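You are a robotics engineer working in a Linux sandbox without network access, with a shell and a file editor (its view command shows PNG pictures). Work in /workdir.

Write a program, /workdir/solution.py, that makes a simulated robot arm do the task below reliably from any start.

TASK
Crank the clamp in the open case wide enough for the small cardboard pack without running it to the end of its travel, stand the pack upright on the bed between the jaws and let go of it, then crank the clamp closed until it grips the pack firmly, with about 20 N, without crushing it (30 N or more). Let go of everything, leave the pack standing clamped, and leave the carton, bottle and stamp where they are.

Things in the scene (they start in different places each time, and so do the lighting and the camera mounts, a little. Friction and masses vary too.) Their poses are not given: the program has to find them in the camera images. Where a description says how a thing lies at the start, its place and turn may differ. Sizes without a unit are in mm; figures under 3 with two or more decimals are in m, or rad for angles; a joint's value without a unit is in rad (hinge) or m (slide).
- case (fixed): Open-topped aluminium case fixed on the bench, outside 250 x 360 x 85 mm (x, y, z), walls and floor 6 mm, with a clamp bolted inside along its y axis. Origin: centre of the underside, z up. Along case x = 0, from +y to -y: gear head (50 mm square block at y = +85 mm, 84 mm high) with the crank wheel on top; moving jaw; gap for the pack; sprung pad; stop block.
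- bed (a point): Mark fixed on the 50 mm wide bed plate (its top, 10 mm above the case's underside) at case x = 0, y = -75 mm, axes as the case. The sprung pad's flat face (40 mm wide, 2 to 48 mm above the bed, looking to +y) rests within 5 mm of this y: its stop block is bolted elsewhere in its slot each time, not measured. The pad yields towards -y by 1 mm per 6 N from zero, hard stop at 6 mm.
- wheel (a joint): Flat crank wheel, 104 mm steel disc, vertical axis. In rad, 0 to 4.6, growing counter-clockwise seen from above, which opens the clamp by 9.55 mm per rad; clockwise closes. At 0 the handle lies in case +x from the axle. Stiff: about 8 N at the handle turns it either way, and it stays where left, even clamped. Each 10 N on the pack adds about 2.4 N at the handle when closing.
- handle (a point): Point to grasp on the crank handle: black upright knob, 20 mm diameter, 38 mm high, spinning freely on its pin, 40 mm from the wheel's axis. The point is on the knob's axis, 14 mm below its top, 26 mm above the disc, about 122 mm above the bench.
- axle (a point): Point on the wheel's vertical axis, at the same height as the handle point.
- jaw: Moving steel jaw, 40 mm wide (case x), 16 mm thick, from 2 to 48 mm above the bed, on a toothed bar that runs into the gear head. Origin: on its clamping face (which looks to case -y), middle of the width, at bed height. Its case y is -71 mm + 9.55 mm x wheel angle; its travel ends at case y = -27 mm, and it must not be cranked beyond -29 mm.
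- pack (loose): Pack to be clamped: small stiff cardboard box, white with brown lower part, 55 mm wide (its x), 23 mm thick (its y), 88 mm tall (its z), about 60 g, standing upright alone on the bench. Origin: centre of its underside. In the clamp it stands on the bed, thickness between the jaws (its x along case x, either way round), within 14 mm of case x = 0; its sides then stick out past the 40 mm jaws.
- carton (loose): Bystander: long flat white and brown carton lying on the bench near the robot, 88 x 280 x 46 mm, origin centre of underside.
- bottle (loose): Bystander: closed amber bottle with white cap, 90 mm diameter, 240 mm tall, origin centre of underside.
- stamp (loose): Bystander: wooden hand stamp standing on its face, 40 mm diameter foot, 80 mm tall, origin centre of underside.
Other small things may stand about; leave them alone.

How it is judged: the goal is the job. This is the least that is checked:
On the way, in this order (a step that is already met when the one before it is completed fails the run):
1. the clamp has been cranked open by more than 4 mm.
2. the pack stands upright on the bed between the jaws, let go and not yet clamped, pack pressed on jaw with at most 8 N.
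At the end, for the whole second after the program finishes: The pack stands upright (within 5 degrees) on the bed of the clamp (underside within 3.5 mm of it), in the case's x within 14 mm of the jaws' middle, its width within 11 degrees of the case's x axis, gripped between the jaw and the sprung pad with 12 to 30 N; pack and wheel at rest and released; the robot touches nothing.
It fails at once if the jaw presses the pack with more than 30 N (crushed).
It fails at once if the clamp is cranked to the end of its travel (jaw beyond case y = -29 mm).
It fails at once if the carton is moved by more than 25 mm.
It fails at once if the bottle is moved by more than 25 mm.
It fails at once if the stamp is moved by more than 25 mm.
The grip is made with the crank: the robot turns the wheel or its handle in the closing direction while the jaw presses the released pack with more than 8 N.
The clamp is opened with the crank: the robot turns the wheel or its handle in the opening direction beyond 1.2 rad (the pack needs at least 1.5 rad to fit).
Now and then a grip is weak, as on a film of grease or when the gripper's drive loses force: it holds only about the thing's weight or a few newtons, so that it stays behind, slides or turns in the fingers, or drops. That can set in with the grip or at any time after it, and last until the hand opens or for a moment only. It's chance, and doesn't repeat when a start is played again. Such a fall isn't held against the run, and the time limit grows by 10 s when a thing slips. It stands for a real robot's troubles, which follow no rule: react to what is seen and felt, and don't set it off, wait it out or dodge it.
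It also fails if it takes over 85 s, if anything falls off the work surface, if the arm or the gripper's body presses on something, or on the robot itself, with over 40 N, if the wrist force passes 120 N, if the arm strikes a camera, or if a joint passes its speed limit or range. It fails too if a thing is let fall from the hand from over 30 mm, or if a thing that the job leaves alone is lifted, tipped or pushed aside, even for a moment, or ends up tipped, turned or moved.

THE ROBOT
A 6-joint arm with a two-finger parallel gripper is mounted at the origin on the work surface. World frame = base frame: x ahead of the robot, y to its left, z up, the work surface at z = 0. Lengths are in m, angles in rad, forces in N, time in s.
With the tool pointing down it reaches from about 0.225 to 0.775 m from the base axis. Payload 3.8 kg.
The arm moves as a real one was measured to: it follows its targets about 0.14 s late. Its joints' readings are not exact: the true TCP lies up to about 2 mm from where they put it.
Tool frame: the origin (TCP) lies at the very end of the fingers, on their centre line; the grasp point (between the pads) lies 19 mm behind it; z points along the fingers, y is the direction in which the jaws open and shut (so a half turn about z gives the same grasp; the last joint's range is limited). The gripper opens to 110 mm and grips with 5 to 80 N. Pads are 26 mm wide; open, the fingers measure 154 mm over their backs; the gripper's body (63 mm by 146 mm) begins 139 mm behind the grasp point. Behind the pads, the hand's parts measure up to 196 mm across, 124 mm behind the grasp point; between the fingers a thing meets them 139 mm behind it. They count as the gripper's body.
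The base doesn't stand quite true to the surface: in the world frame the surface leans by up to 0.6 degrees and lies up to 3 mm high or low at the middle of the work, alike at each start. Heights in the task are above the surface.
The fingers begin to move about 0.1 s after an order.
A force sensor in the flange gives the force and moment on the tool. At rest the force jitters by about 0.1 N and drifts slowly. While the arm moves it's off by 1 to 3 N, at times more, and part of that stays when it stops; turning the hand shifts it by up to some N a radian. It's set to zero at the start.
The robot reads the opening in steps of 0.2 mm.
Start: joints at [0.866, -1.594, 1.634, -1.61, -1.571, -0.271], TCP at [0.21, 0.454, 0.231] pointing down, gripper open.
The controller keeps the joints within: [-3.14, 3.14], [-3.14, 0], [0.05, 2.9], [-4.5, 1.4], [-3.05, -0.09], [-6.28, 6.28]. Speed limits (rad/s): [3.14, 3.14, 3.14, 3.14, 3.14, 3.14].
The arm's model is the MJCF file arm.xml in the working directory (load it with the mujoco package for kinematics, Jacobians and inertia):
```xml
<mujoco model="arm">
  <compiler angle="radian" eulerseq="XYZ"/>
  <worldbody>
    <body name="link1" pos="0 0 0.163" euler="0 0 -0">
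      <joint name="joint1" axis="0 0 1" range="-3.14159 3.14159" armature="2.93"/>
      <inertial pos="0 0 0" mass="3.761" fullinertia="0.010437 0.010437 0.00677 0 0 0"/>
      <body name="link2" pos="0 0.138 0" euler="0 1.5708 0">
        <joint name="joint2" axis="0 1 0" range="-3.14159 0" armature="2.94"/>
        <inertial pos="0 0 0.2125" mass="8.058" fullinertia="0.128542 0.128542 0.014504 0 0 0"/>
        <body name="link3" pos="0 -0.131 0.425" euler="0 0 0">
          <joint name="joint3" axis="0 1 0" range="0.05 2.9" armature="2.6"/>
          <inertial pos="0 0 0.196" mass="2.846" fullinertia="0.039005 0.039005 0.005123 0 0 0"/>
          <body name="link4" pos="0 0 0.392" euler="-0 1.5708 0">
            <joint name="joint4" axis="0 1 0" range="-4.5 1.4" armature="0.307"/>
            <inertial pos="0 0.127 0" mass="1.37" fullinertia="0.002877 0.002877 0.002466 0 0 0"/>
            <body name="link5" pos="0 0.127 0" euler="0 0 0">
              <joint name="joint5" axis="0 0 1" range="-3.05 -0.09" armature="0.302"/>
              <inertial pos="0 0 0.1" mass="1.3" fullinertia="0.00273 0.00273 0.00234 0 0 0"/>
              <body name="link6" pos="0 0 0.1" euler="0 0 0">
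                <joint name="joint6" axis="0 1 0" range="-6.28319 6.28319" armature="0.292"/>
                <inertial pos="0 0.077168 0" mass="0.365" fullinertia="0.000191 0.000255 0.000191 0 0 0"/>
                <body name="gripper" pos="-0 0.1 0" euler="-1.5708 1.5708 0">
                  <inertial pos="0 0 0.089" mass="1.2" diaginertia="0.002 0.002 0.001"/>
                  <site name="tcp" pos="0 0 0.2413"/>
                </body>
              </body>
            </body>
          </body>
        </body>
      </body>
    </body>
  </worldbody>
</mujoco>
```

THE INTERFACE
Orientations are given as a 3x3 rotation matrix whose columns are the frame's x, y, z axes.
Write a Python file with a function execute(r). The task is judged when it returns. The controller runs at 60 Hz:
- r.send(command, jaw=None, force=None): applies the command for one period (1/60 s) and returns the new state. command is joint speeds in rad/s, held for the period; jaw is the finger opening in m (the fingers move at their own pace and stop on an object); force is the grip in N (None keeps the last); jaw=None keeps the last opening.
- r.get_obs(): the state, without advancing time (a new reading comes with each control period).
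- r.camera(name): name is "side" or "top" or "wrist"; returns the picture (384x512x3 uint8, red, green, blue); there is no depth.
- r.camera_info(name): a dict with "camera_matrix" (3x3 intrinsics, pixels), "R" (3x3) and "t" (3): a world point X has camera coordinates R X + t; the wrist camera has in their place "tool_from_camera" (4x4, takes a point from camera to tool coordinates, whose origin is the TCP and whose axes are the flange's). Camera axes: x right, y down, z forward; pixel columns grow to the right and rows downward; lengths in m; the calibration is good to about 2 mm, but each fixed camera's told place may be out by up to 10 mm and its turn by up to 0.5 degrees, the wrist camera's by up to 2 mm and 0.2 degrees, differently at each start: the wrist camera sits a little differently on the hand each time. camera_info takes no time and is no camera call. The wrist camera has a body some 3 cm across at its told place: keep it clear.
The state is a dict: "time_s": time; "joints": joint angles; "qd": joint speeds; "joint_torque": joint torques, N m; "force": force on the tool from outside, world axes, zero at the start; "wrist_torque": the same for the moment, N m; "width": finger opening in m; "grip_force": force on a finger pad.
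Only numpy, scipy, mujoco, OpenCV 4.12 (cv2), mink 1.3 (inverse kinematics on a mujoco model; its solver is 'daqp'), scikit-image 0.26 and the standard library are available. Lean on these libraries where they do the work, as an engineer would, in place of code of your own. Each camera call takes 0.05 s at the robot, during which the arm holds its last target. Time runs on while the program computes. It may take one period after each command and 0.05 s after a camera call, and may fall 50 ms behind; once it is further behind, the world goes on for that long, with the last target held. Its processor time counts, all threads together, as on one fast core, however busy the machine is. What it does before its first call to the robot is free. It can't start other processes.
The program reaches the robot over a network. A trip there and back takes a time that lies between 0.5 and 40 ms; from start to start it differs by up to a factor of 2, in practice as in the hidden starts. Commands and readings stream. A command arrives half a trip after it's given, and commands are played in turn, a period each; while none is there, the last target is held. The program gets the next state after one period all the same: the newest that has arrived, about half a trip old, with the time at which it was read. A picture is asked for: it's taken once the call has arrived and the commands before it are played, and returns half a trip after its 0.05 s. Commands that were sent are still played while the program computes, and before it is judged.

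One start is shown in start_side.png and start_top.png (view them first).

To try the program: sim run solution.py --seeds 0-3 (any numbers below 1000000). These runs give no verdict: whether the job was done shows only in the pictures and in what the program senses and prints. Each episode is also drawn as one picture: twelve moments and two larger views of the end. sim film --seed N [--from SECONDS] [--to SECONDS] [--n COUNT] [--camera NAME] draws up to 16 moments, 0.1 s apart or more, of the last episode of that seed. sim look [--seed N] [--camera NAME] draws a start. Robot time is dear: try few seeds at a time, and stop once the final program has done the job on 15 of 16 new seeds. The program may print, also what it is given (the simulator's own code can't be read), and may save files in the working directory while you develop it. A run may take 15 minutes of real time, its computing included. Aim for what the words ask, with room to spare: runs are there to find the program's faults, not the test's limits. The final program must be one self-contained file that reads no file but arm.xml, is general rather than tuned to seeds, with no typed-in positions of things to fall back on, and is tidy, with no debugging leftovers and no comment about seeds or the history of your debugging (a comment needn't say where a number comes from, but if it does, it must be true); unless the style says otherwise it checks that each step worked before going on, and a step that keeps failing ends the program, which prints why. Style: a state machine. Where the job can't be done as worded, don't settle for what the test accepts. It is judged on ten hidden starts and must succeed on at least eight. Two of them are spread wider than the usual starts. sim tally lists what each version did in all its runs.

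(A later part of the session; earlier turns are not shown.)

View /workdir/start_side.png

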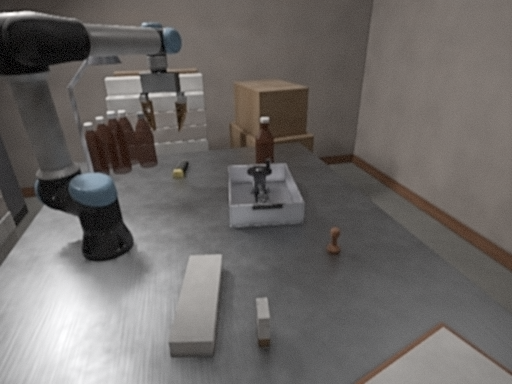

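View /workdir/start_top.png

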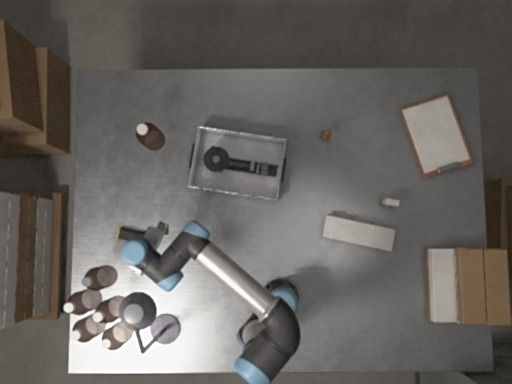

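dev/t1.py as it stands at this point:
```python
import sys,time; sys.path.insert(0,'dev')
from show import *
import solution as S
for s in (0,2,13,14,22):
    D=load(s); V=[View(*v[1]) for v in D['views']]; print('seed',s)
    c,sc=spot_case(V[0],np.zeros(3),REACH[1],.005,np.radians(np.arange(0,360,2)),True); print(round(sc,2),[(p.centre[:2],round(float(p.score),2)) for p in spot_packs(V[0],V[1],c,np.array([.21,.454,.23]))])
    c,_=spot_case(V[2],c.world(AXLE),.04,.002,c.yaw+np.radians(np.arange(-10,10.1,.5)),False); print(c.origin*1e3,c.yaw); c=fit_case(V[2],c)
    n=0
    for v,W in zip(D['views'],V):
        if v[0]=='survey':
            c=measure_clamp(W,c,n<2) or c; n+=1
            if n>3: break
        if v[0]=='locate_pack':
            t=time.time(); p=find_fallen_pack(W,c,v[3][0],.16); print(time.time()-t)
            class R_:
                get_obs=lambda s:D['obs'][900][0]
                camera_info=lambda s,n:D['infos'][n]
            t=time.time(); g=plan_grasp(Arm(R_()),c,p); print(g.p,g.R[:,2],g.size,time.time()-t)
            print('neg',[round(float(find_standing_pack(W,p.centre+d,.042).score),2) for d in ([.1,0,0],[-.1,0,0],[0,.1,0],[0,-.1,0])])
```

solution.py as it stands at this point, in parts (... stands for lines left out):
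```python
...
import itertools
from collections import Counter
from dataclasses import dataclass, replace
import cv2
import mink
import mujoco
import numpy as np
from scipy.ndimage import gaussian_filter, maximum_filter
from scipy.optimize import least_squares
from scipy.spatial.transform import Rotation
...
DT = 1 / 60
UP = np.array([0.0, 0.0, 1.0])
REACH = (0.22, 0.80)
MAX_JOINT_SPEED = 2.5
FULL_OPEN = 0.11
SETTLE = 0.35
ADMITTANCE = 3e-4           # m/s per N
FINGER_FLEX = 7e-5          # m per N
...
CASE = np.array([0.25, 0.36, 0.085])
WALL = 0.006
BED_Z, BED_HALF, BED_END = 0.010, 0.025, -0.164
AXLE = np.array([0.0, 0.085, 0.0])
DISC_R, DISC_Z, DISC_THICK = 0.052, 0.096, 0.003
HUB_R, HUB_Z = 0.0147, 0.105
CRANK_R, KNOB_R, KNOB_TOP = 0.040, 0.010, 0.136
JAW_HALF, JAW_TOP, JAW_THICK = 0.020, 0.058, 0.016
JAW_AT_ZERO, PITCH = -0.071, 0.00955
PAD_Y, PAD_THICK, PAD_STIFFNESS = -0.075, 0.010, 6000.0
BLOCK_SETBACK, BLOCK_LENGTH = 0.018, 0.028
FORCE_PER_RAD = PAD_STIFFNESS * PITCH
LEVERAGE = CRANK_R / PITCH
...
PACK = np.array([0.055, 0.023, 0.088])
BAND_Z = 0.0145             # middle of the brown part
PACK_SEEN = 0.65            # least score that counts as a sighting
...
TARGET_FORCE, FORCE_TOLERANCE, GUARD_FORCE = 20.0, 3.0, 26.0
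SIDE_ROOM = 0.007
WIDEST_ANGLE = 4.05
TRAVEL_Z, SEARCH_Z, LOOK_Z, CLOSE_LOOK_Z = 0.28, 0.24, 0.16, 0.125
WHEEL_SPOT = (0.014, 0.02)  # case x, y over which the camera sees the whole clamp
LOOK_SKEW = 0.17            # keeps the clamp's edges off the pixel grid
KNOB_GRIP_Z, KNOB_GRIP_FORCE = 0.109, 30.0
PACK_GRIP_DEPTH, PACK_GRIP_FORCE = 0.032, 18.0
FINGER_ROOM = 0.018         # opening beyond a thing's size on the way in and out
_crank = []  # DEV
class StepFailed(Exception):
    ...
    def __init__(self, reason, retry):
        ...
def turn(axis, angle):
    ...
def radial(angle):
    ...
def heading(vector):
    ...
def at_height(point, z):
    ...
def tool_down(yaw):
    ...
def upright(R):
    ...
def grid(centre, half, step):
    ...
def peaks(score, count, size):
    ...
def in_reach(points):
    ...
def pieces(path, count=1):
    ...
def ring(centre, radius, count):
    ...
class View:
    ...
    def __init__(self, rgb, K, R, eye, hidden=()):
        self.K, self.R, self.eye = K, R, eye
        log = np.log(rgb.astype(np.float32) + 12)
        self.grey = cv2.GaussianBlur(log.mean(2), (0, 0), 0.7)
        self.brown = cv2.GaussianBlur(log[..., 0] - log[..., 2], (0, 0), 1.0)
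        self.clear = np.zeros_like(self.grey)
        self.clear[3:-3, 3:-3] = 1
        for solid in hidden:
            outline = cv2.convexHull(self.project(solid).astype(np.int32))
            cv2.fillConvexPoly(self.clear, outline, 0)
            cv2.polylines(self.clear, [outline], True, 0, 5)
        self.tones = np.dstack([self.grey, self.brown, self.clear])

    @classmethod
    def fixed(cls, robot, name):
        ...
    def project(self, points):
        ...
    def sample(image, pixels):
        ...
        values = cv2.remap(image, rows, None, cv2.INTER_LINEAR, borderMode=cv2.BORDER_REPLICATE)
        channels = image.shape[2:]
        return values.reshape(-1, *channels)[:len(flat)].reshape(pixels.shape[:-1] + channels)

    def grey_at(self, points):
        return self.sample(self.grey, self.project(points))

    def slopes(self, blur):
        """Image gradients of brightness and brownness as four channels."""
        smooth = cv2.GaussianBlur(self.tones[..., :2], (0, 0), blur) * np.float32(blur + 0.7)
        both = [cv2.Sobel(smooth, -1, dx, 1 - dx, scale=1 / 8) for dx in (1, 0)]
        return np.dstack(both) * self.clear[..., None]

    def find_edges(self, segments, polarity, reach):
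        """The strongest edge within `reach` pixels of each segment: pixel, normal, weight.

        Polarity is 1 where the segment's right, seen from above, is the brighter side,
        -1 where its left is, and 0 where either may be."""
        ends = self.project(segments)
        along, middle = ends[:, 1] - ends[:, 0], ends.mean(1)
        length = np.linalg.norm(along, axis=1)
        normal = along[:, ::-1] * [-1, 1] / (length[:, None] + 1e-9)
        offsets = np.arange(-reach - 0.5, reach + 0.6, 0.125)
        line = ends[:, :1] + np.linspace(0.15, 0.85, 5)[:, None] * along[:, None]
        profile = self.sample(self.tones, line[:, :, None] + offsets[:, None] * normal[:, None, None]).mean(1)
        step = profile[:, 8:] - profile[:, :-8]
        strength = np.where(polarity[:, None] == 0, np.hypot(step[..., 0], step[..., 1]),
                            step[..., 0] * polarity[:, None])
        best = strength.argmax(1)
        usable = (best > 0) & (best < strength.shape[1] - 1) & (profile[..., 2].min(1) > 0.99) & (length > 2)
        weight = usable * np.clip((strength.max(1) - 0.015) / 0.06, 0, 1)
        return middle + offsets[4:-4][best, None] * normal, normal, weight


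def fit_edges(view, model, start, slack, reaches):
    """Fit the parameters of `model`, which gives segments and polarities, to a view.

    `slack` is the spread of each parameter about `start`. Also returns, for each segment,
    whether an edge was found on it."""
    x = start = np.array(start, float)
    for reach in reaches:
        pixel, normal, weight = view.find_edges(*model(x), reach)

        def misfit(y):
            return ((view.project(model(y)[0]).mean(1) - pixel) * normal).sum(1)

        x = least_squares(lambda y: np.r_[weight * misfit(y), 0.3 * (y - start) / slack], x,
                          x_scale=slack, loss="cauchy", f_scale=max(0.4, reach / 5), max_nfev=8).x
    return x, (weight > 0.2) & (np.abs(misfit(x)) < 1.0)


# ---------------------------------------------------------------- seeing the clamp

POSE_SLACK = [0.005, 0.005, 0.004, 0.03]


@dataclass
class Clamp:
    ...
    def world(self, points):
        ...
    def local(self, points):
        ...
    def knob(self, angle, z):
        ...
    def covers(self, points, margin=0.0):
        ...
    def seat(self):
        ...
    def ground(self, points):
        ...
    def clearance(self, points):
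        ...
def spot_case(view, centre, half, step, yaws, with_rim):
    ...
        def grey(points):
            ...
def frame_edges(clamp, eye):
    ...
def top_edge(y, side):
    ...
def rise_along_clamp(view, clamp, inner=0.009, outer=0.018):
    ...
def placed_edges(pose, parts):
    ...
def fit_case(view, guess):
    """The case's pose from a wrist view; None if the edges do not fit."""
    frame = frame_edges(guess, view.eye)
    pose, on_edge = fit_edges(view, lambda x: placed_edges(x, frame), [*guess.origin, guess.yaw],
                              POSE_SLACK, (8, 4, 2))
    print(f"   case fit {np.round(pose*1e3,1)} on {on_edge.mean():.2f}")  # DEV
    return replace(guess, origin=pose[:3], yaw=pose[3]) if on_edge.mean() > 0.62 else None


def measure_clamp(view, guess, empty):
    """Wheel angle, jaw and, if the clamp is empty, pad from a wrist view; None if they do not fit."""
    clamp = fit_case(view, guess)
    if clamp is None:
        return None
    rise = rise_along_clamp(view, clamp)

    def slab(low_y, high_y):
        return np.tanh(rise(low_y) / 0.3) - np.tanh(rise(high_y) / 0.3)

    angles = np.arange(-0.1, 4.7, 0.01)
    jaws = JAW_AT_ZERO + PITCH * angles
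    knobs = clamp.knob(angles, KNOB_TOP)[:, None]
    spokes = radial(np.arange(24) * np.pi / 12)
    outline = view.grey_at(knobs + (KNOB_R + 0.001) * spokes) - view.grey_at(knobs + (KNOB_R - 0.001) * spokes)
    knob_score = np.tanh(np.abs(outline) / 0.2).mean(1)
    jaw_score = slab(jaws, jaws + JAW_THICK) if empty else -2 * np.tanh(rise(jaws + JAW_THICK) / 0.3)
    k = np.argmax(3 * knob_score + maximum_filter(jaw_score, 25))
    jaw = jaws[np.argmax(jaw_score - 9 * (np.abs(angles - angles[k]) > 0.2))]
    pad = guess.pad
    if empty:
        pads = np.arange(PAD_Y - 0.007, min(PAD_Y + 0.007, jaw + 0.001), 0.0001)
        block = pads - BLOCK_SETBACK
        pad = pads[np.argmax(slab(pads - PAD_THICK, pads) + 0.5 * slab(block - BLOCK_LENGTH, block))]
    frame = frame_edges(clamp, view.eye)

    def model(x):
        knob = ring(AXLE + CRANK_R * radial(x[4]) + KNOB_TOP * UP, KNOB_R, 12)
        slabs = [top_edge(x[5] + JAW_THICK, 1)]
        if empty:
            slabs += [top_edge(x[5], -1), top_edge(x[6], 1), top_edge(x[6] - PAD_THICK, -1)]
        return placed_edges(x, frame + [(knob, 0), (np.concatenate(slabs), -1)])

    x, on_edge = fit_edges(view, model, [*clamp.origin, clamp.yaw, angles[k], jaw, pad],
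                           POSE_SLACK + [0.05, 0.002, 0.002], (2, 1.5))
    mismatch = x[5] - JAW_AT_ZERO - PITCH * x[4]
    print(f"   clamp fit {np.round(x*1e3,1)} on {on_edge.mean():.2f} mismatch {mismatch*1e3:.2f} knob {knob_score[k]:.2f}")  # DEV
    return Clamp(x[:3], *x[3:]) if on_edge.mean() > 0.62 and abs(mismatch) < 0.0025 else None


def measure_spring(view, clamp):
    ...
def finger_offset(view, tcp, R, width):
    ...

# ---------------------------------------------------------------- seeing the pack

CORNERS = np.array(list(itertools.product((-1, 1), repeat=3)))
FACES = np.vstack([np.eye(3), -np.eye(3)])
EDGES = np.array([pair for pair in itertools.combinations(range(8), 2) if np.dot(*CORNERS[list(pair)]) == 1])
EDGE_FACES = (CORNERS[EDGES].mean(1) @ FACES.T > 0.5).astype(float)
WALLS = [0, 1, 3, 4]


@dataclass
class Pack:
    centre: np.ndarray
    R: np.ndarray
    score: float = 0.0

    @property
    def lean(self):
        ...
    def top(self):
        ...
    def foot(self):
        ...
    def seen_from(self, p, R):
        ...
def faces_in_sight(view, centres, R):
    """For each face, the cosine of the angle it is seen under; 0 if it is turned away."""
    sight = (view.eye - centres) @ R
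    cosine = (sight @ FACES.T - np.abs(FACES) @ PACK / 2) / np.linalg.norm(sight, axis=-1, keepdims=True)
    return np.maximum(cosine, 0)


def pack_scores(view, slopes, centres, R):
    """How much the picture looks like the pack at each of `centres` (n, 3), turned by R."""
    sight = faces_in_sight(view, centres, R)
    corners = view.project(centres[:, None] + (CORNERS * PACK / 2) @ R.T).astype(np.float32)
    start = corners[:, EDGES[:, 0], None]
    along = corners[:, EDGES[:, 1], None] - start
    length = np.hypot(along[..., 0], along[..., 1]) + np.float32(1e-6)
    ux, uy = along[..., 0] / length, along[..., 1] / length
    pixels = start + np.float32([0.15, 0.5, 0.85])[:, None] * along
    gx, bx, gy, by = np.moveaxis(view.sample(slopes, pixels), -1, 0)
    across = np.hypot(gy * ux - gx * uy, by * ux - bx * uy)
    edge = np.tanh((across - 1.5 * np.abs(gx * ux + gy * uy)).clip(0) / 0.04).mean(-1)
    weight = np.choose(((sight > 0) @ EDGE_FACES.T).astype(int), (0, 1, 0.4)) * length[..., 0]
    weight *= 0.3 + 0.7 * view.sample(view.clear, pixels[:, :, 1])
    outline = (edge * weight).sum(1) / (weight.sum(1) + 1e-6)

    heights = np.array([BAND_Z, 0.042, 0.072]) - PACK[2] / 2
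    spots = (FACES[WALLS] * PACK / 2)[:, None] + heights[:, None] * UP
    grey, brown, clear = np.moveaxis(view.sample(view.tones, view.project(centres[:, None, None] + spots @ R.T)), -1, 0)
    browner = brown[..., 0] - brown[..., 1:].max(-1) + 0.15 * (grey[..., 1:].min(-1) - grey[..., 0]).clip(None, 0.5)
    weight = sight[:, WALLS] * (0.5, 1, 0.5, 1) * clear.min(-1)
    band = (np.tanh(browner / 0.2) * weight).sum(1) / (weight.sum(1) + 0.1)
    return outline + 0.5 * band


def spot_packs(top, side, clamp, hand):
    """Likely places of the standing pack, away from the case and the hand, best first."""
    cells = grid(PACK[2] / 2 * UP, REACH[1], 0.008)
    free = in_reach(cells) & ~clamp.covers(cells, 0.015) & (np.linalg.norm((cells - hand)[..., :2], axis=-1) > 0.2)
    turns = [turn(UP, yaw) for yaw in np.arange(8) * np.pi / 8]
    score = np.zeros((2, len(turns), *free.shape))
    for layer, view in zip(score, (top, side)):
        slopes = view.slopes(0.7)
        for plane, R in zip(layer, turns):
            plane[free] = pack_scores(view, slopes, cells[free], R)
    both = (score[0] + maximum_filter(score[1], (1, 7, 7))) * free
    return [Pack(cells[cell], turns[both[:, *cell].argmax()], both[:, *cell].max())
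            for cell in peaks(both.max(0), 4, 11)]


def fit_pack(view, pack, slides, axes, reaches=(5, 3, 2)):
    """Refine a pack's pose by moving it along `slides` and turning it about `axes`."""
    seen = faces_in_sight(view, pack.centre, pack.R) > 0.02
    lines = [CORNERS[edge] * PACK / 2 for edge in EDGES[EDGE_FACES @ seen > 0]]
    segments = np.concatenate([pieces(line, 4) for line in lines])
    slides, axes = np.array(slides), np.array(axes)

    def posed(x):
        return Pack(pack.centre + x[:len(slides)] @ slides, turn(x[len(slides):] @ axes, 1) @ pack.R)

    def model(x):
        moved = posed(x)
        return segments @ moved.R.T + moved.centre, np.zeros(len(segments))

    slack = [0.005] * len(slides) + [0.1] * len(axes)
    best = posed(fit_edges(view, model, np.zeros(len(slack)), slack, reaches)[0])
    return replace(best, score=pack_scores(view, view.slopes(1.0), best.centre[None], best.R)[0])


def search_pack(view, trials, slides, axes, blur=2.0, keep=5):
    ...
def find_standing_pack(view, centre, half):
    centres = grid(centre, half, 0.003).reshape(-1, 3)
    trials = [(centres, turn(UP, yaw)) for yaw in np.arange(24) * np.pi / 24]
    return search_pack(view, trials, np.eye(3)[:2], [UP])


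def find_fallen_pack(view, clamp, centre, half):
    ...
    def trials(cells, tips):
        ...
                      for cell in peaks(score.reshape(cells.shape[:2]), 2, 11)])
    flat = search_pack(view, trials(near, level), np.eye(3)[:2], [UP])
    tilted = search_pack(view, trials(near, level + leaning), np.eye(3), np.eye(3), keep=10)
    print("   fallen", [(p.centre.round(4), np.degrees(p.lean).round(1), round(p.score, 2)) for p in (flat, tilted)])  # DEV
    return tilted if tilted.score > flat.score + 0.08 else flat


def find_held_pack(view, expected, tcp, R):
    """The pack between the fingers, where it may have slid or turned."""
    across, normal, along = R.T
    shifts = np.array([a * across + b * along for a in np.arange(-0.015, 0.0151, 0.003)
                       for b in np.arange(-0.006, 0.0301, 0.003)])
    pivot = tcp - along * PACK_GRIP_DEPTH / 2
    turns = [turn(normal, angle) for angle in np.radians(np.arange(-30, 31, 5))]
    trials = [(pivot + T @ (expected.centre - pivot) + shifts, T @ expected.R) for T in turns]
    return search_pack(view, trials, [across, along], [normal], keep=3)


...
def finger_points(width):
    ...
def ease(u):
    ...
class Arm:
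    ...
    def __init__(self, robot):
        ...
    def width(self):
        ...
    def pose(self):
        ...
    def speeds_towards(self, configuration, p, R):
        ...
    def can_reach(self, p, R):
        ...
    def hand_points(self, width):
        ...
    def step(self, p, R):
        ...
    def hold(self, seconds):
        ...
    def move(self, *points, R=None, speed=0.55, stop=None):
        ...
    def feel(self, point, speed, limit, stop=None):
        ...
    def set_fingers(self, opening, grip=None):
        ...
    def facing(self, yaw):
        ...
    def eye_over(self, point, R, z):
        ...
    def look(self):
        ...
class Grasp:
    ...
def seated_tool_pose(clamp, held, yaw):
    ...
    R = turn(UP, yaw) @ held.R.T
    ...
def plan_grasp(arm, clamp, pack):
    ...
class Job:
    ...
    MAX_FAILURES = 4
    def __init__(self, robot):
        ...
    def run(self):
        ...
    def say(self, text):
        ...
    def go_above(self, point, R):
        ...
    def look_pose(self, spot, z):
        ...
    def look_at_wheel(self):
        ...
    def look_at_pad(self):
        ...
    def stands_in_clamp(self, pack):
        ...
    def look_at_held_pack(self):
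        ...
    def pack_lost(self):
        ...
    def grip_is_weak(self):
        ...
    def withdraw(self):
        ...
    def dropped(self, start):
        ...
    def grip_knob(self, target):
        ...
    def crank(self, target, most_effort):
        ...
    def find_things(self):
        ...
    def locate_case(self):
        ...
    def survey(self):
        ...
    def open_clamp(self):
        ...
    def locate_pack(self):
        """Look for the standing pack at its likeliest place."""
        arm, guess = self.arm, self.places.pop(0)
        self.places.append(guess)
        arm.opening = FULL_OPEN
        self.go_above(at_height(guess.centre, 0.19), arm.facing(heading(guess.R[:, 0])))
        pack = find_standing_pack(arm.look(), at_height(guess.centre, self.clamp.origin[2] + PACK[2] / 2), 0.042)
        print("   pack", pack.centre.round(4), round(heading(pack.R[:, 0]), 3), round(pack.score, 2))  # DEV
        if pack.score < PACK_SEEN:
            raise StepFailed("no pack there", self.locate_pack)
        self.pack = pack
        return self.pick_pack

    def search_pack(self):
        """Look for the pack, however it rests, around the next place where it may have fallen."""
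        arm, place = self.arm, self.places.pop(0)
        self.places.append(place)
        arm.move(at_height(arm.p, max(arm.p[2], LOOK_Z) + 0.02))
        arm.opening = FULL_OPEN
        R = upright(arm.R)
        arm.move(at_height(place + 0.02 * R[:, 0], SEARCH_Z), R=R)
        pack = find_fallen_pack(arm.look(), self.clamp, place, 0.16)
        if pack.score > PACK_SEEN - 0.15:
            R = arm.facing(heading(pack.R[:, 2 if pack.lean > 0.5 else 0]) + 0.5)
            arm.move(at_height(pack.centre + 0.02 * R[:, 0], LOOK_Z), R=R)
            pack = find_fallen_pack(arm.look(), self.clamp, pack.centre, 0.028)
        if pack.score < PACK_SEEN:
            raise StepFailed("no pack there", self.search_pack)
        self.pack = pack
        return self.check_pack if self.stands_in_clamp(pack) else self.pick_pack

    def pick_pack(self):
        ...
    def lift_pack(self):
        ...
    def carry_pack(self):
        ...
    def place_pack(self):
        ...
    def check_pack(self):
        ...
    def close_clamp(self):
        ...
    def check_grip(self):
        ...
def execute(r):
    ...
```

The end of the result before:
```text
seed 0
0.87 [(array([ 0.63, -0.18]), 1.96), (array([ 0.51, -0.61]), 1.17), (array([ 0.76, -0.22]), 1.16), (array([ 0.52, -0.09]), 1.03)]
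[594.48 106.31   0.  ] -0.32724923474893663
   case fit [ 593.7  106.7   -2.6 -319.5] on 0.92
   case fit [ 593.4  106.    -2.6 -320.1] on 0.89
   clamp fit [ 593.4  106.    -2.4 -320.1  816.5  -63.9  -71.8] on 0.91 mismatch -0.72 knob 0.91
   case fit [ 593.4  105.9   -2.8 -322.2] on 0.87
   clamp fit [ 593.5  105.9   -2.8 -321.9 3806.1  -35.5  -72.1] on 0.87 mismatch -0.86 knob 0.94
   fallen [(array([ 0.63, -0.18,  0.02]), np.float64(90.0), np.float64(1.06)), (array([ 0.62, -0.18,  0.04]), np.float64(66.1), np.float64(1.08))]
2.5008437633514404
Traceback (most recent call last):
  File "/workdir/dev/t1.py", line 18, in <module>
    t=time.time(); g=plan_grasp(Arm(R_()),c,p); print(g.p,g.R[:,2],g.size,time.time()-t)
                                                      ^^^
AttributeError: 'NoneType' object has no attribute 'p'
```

```bash
cd /workdir; cat > dev/ed.py <<'E'
s=open('solution.py').read()
def rep(a,b,new):
    global s
    i=s.index(a); j=s.index(b,i); s=s[:i]+new+s[j:]
def sub(a,b):
    global s
    assert a in s,a
    s=s.replace(a,b)
def save(): open('solution.py','w').write(s)
E
python - <<'E'
exec(open('dev/ed.py').read())
rep("def fit_edges","# ---------------------------------------------------------------- seeing the clamp",'''def fit_edges(views, model, start, slack, reaches):
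    """Fit the parameters x of `model(x, view)`, which gives segments and polarities, to views.

    `slack` is the spread of each parameter about `start`. Also returns the share of the
    segments on which an edge was found."""
    x = start = np.array(start, float)
    for reach in reaches:
        found = [view.find_edges(*model(x, view), reach) for view in views]
        pixel, normal, weight = (np.concatenate(column) for column in zip(*found))

        def misfit(y):
            middles = np.concatenate([view.project(model(y, view)[0]).mean(1) for view in views])
            return ((middles - pixel) * normal).sum(1)

        x = least_squares(lambda y: np.r_[weight * misfit(y), 0.3 * (y - start) / slack], x,
                          x_scale=slack, loss="cauchy", f_scale=max(0.4, reach / 5), max_nfev=8).x
    return x, np.mean((weight > 0.2) & (np.abs(misfit(x)) < 1.0))


''')
sub("fit_edges(view, lambda x: placed_edges(x, frame)","fit_edges([view], lambda x, _: placed_edges(x, frame)")
sub("    def model(x):\n        knob","    def model(x, _):\n        knob")
sub("fit_edges(view, model, [*clamp","fit_edges([view], model, [*clamp")
sub("on_edge.mean()","on_edge")
rep("    def slopes(self, blur):","    def find_edges",'''    def slopes(self, blur):
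        """Image gradients of brightness and brownness as four channels."""
        if blur not in self.known_slopes:
            smooth = cv2.GaussianBlur(self.tones[..., :2], (0, 0), blur) * np.float32(blur + 0.7)
            both = [cv2.Sobel(smooth, -1, dx, 1 - dx, scale=1 / 8) for dx in (1, 0)]
            self.known_slopes[blur] = np.dstack(both) * self.clear[..., None]
        return self.known_slopes[blur]

''')
sub("self.brown, self.clear])\n","self.brown, self.clear])\n        self.known_slopes = {}\n")
sub("def pack_scores(view, slopes, centres, R):","def pack_scores(view, centres, R, blur):")
sub("view.sample(slopes, pixels)","view.sample(view.slopes(blur), pixels)")
sub("        slopes = view.slopes(0.7)\n","")
sub("pack_scores(view, slopes, cells[free], R)","pack_scores(view, cells[free], R, 0.7)")
rep("def fit_pack","def find_held_pack",'''def fit_pack(views, pack, slides, axes):
    """Refine a pack's pose by moving it along `slides` and turning it about `axes`."""
    segments = {}
    for view in views:
        seen = faces_in_sight(view, pack.centre, pack.R) > 0.02
        segments[view] = np.concatenate([pieces(CORNERS[edge] * PACK / 2, 4) for edge in EDGES[EDGE_FACES @ seen > 0]])

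    def posed(x):
        return Pack(pack.centre + x[:len(slides)] @ np.array(slides), turn(x[len(slides):] @ np.array(axes), 1) @ pack.R)

    def model(x, view):
        moved = posed(x)
        return segments[view] @ moved.R.T + moved.centre, np.zeros(len(segments[view]))

    slack = [0.005] * len(slides) + [0.1] * len(axes)
    best = posed(fit_edges(views, model, np.zeros(len(slack)), slack, (5, 3, 2))[0])
    return replace(best, score=np.mean([pack_scores(view, best.centre[None], best.R, 1.0) for view in views]))


def best_pack(views, trials, slides, axes, keep=5):
    """The best fit among `trials`, which are pairs of centres (n, 3) and a rotation."""
    found = []
    for centres, R in trials:
        scores = np.mean([pack_scores(view, centres, R, 2.0) for view in views], 0)
        found.append(Pack(centres[scores.argmax()], R, scores.max()))
    found.sort(key=lambda pack: -pack.score)
    return max((fit_pack(views, pack, slides, axes) for pack in found[:keep]), key=lambda pack: pack.score)


def find_standing_pack(view, centre, half):
    centres = grid(centre, half, 0.003).reshape(-1, 3)
    trials = [(centres, turn(UP, yaw)) for yaw in np.arange(24) * np.pi / 24]
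    return best_pack([view], trials, np.eye(3)[:2], [UP])


def resting_trials(clamp, centre, half, step, attitudes):
    """Poses about `centre` that touch the ground, for attitudes (tip, roll) in degrees."""
    cells = grid(at_height(centre, 0), half, step).reshape(-1, 3)
    ground = clamp.ground(cells)
    for tip, roll in attitudes:
        tipped = turn([0, 1, 0], np.radians(tip)) @ turn(UP, np.radians(roll))
        centres = cells + np.outer(ground + np.abs(tipped[2]) @ PACK / 2, UP)
        for yaw in np.arange(24 if tip % 180 else 12) * np.pi / 12:
            yield centres, turn(UP, yaw) @ tipped


def find_fallen_pack(views, clamp, centre):
    """The pack near `centre`, standing, lying or leaning; it takes two views to tell these apart."""
    level = best_pack(views, resting_trials(clamp, centre, 0.04, 0.004, LEVEL), np.eye(3)[:2], [UP], keep=4)
    free = fit_pack(views, level, np.eye(3), np.eye(3))
    if free.score < 0.9:
        leaning = best_pack(views, resting_trials(clamp, centre, 0.03, 0.005, LEANING), np.eye(3), np.eye(3), keep=8)
        free = max(free, leaning, key=lambda pack: pack.score)
    print("   fallen", [(clamp.local(p.centre).round(4), float(np.degrees(p.lean).round(1)), round(float(p.score), 2)) for p in (level, free)])  # DEV
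    return free if free.score > level.score + 0.08 else level


''')
sub("return search_pack(view, trials,","return best_pack([view], trials,")
sub("WALLS = [0, 1, 3, 4]\n","WALLS = [0, 1, 3, 4]\nLEVEL = [(0, 0), (90, 0), (90, 90)]\nLEANING = [*itertools.product((20, 45, 70, 115), (0, 90)), (90, 45), (90, -45), (180, 0)]\n")
rep("        pack = find_fallen_pack(arm.look(), self.clamp, place","        if pack.score < PACK_SEEN:",'''        views = [arm.look()]
        pack = best_pack(views, resting_trials(self.clamp, place, 0.16, 0.007, LEVEL), np.eye(3)[:2], [UP])
        print("   rough", self.clamp.local(pack.centre).round(3), round(pack.score, 2))  # DEV
        if pack.score > PACK_SEEN - 0.1:
            # The second view is from aside, towards where the case's walls hide the least.
            aside = at_height(pack.centre - views[0].eye, 0) + 1e-6
            aside = np.cross(UP, aside / np.linalg.norm(aside))
            aside *= 0.06 * np.sign(aside @ (self.clamp.origin - pack.centre)) * (1 if self.clamp.covers(pack.centre) else -1)
            arm.move(arm.eye_over(pack.centre + aside - 0.03 * R[:, 0], R, LOOK_Z + 0.02))
            pack = find_fallen_pack(views + [arm.look()], self.clamp, pack.centre)
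''')
save()
E
sed -i 's/t=time.time(); p=find_fallen_pack(W,c,v\[3\]\[0\],.16); print(time.time()-t)/t=time.time(); p=best_pack([W],resting_trials(c,v[3][0],.16,.007,LEVEL),np.eye(3)[:2],[UP]); print(p.score,time.time()-t); p=find_fallen_pack([W,V[V.index(W)+1]],c,p.centre); print(time.time()-t)/' dev/t1.py; OMP_NUM_THREADS=1 python dev/t1.py
```

```text
seed 0
0.87 [(array([ 0.63, -0.18]), 1.96), (array([ 0.51, -0.61]), 1.17), (array([ 0.76, -0.22]), 1.16), (array([ 0.52, -0.09]), 1.03)]
[594.48 106.31   0.  ] -0.32724923474893663
   case fit [ 593.7  106.7   -2.6 -319.5] on 0.92
   case fit [ 593.4  106.    -2.6 -320.1] on 0.89
   clamp fit [ 593.4  106.    -2.4 -320.1  816.5  -63.9  -71.8] on 0.91 mismatch -0.72 knob 0.91
   case fit [ 593.4  105.9   -2.8 -322.2] on 0.87
   clamp fit [ 593.5  105.9   -2.8 -321.9 3806.1  -35.5  -72.1] on 0.87 mismatch -0.86 knob 0.94
1.0599836497094033 1.2900011539459229
   fallen [(array([ 0.13, -0.26,  0.03]), 90.0, 1.01), (array([ 0.13, -0.26,  0.02]), 91.9, 0.98)]
2.139911413192749
Traceback (most recent call last):
  File "/workdir/dev/t1.py", line 18, in <module>
    t=time.time(); g=plan_grasp(Arm(R_()),c,p); print(g.p,g.R[:,2],g.size,time.time()-t)
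                                                      ^^^
AttributeError: 'NoneType' object has no attribute 'p'
```

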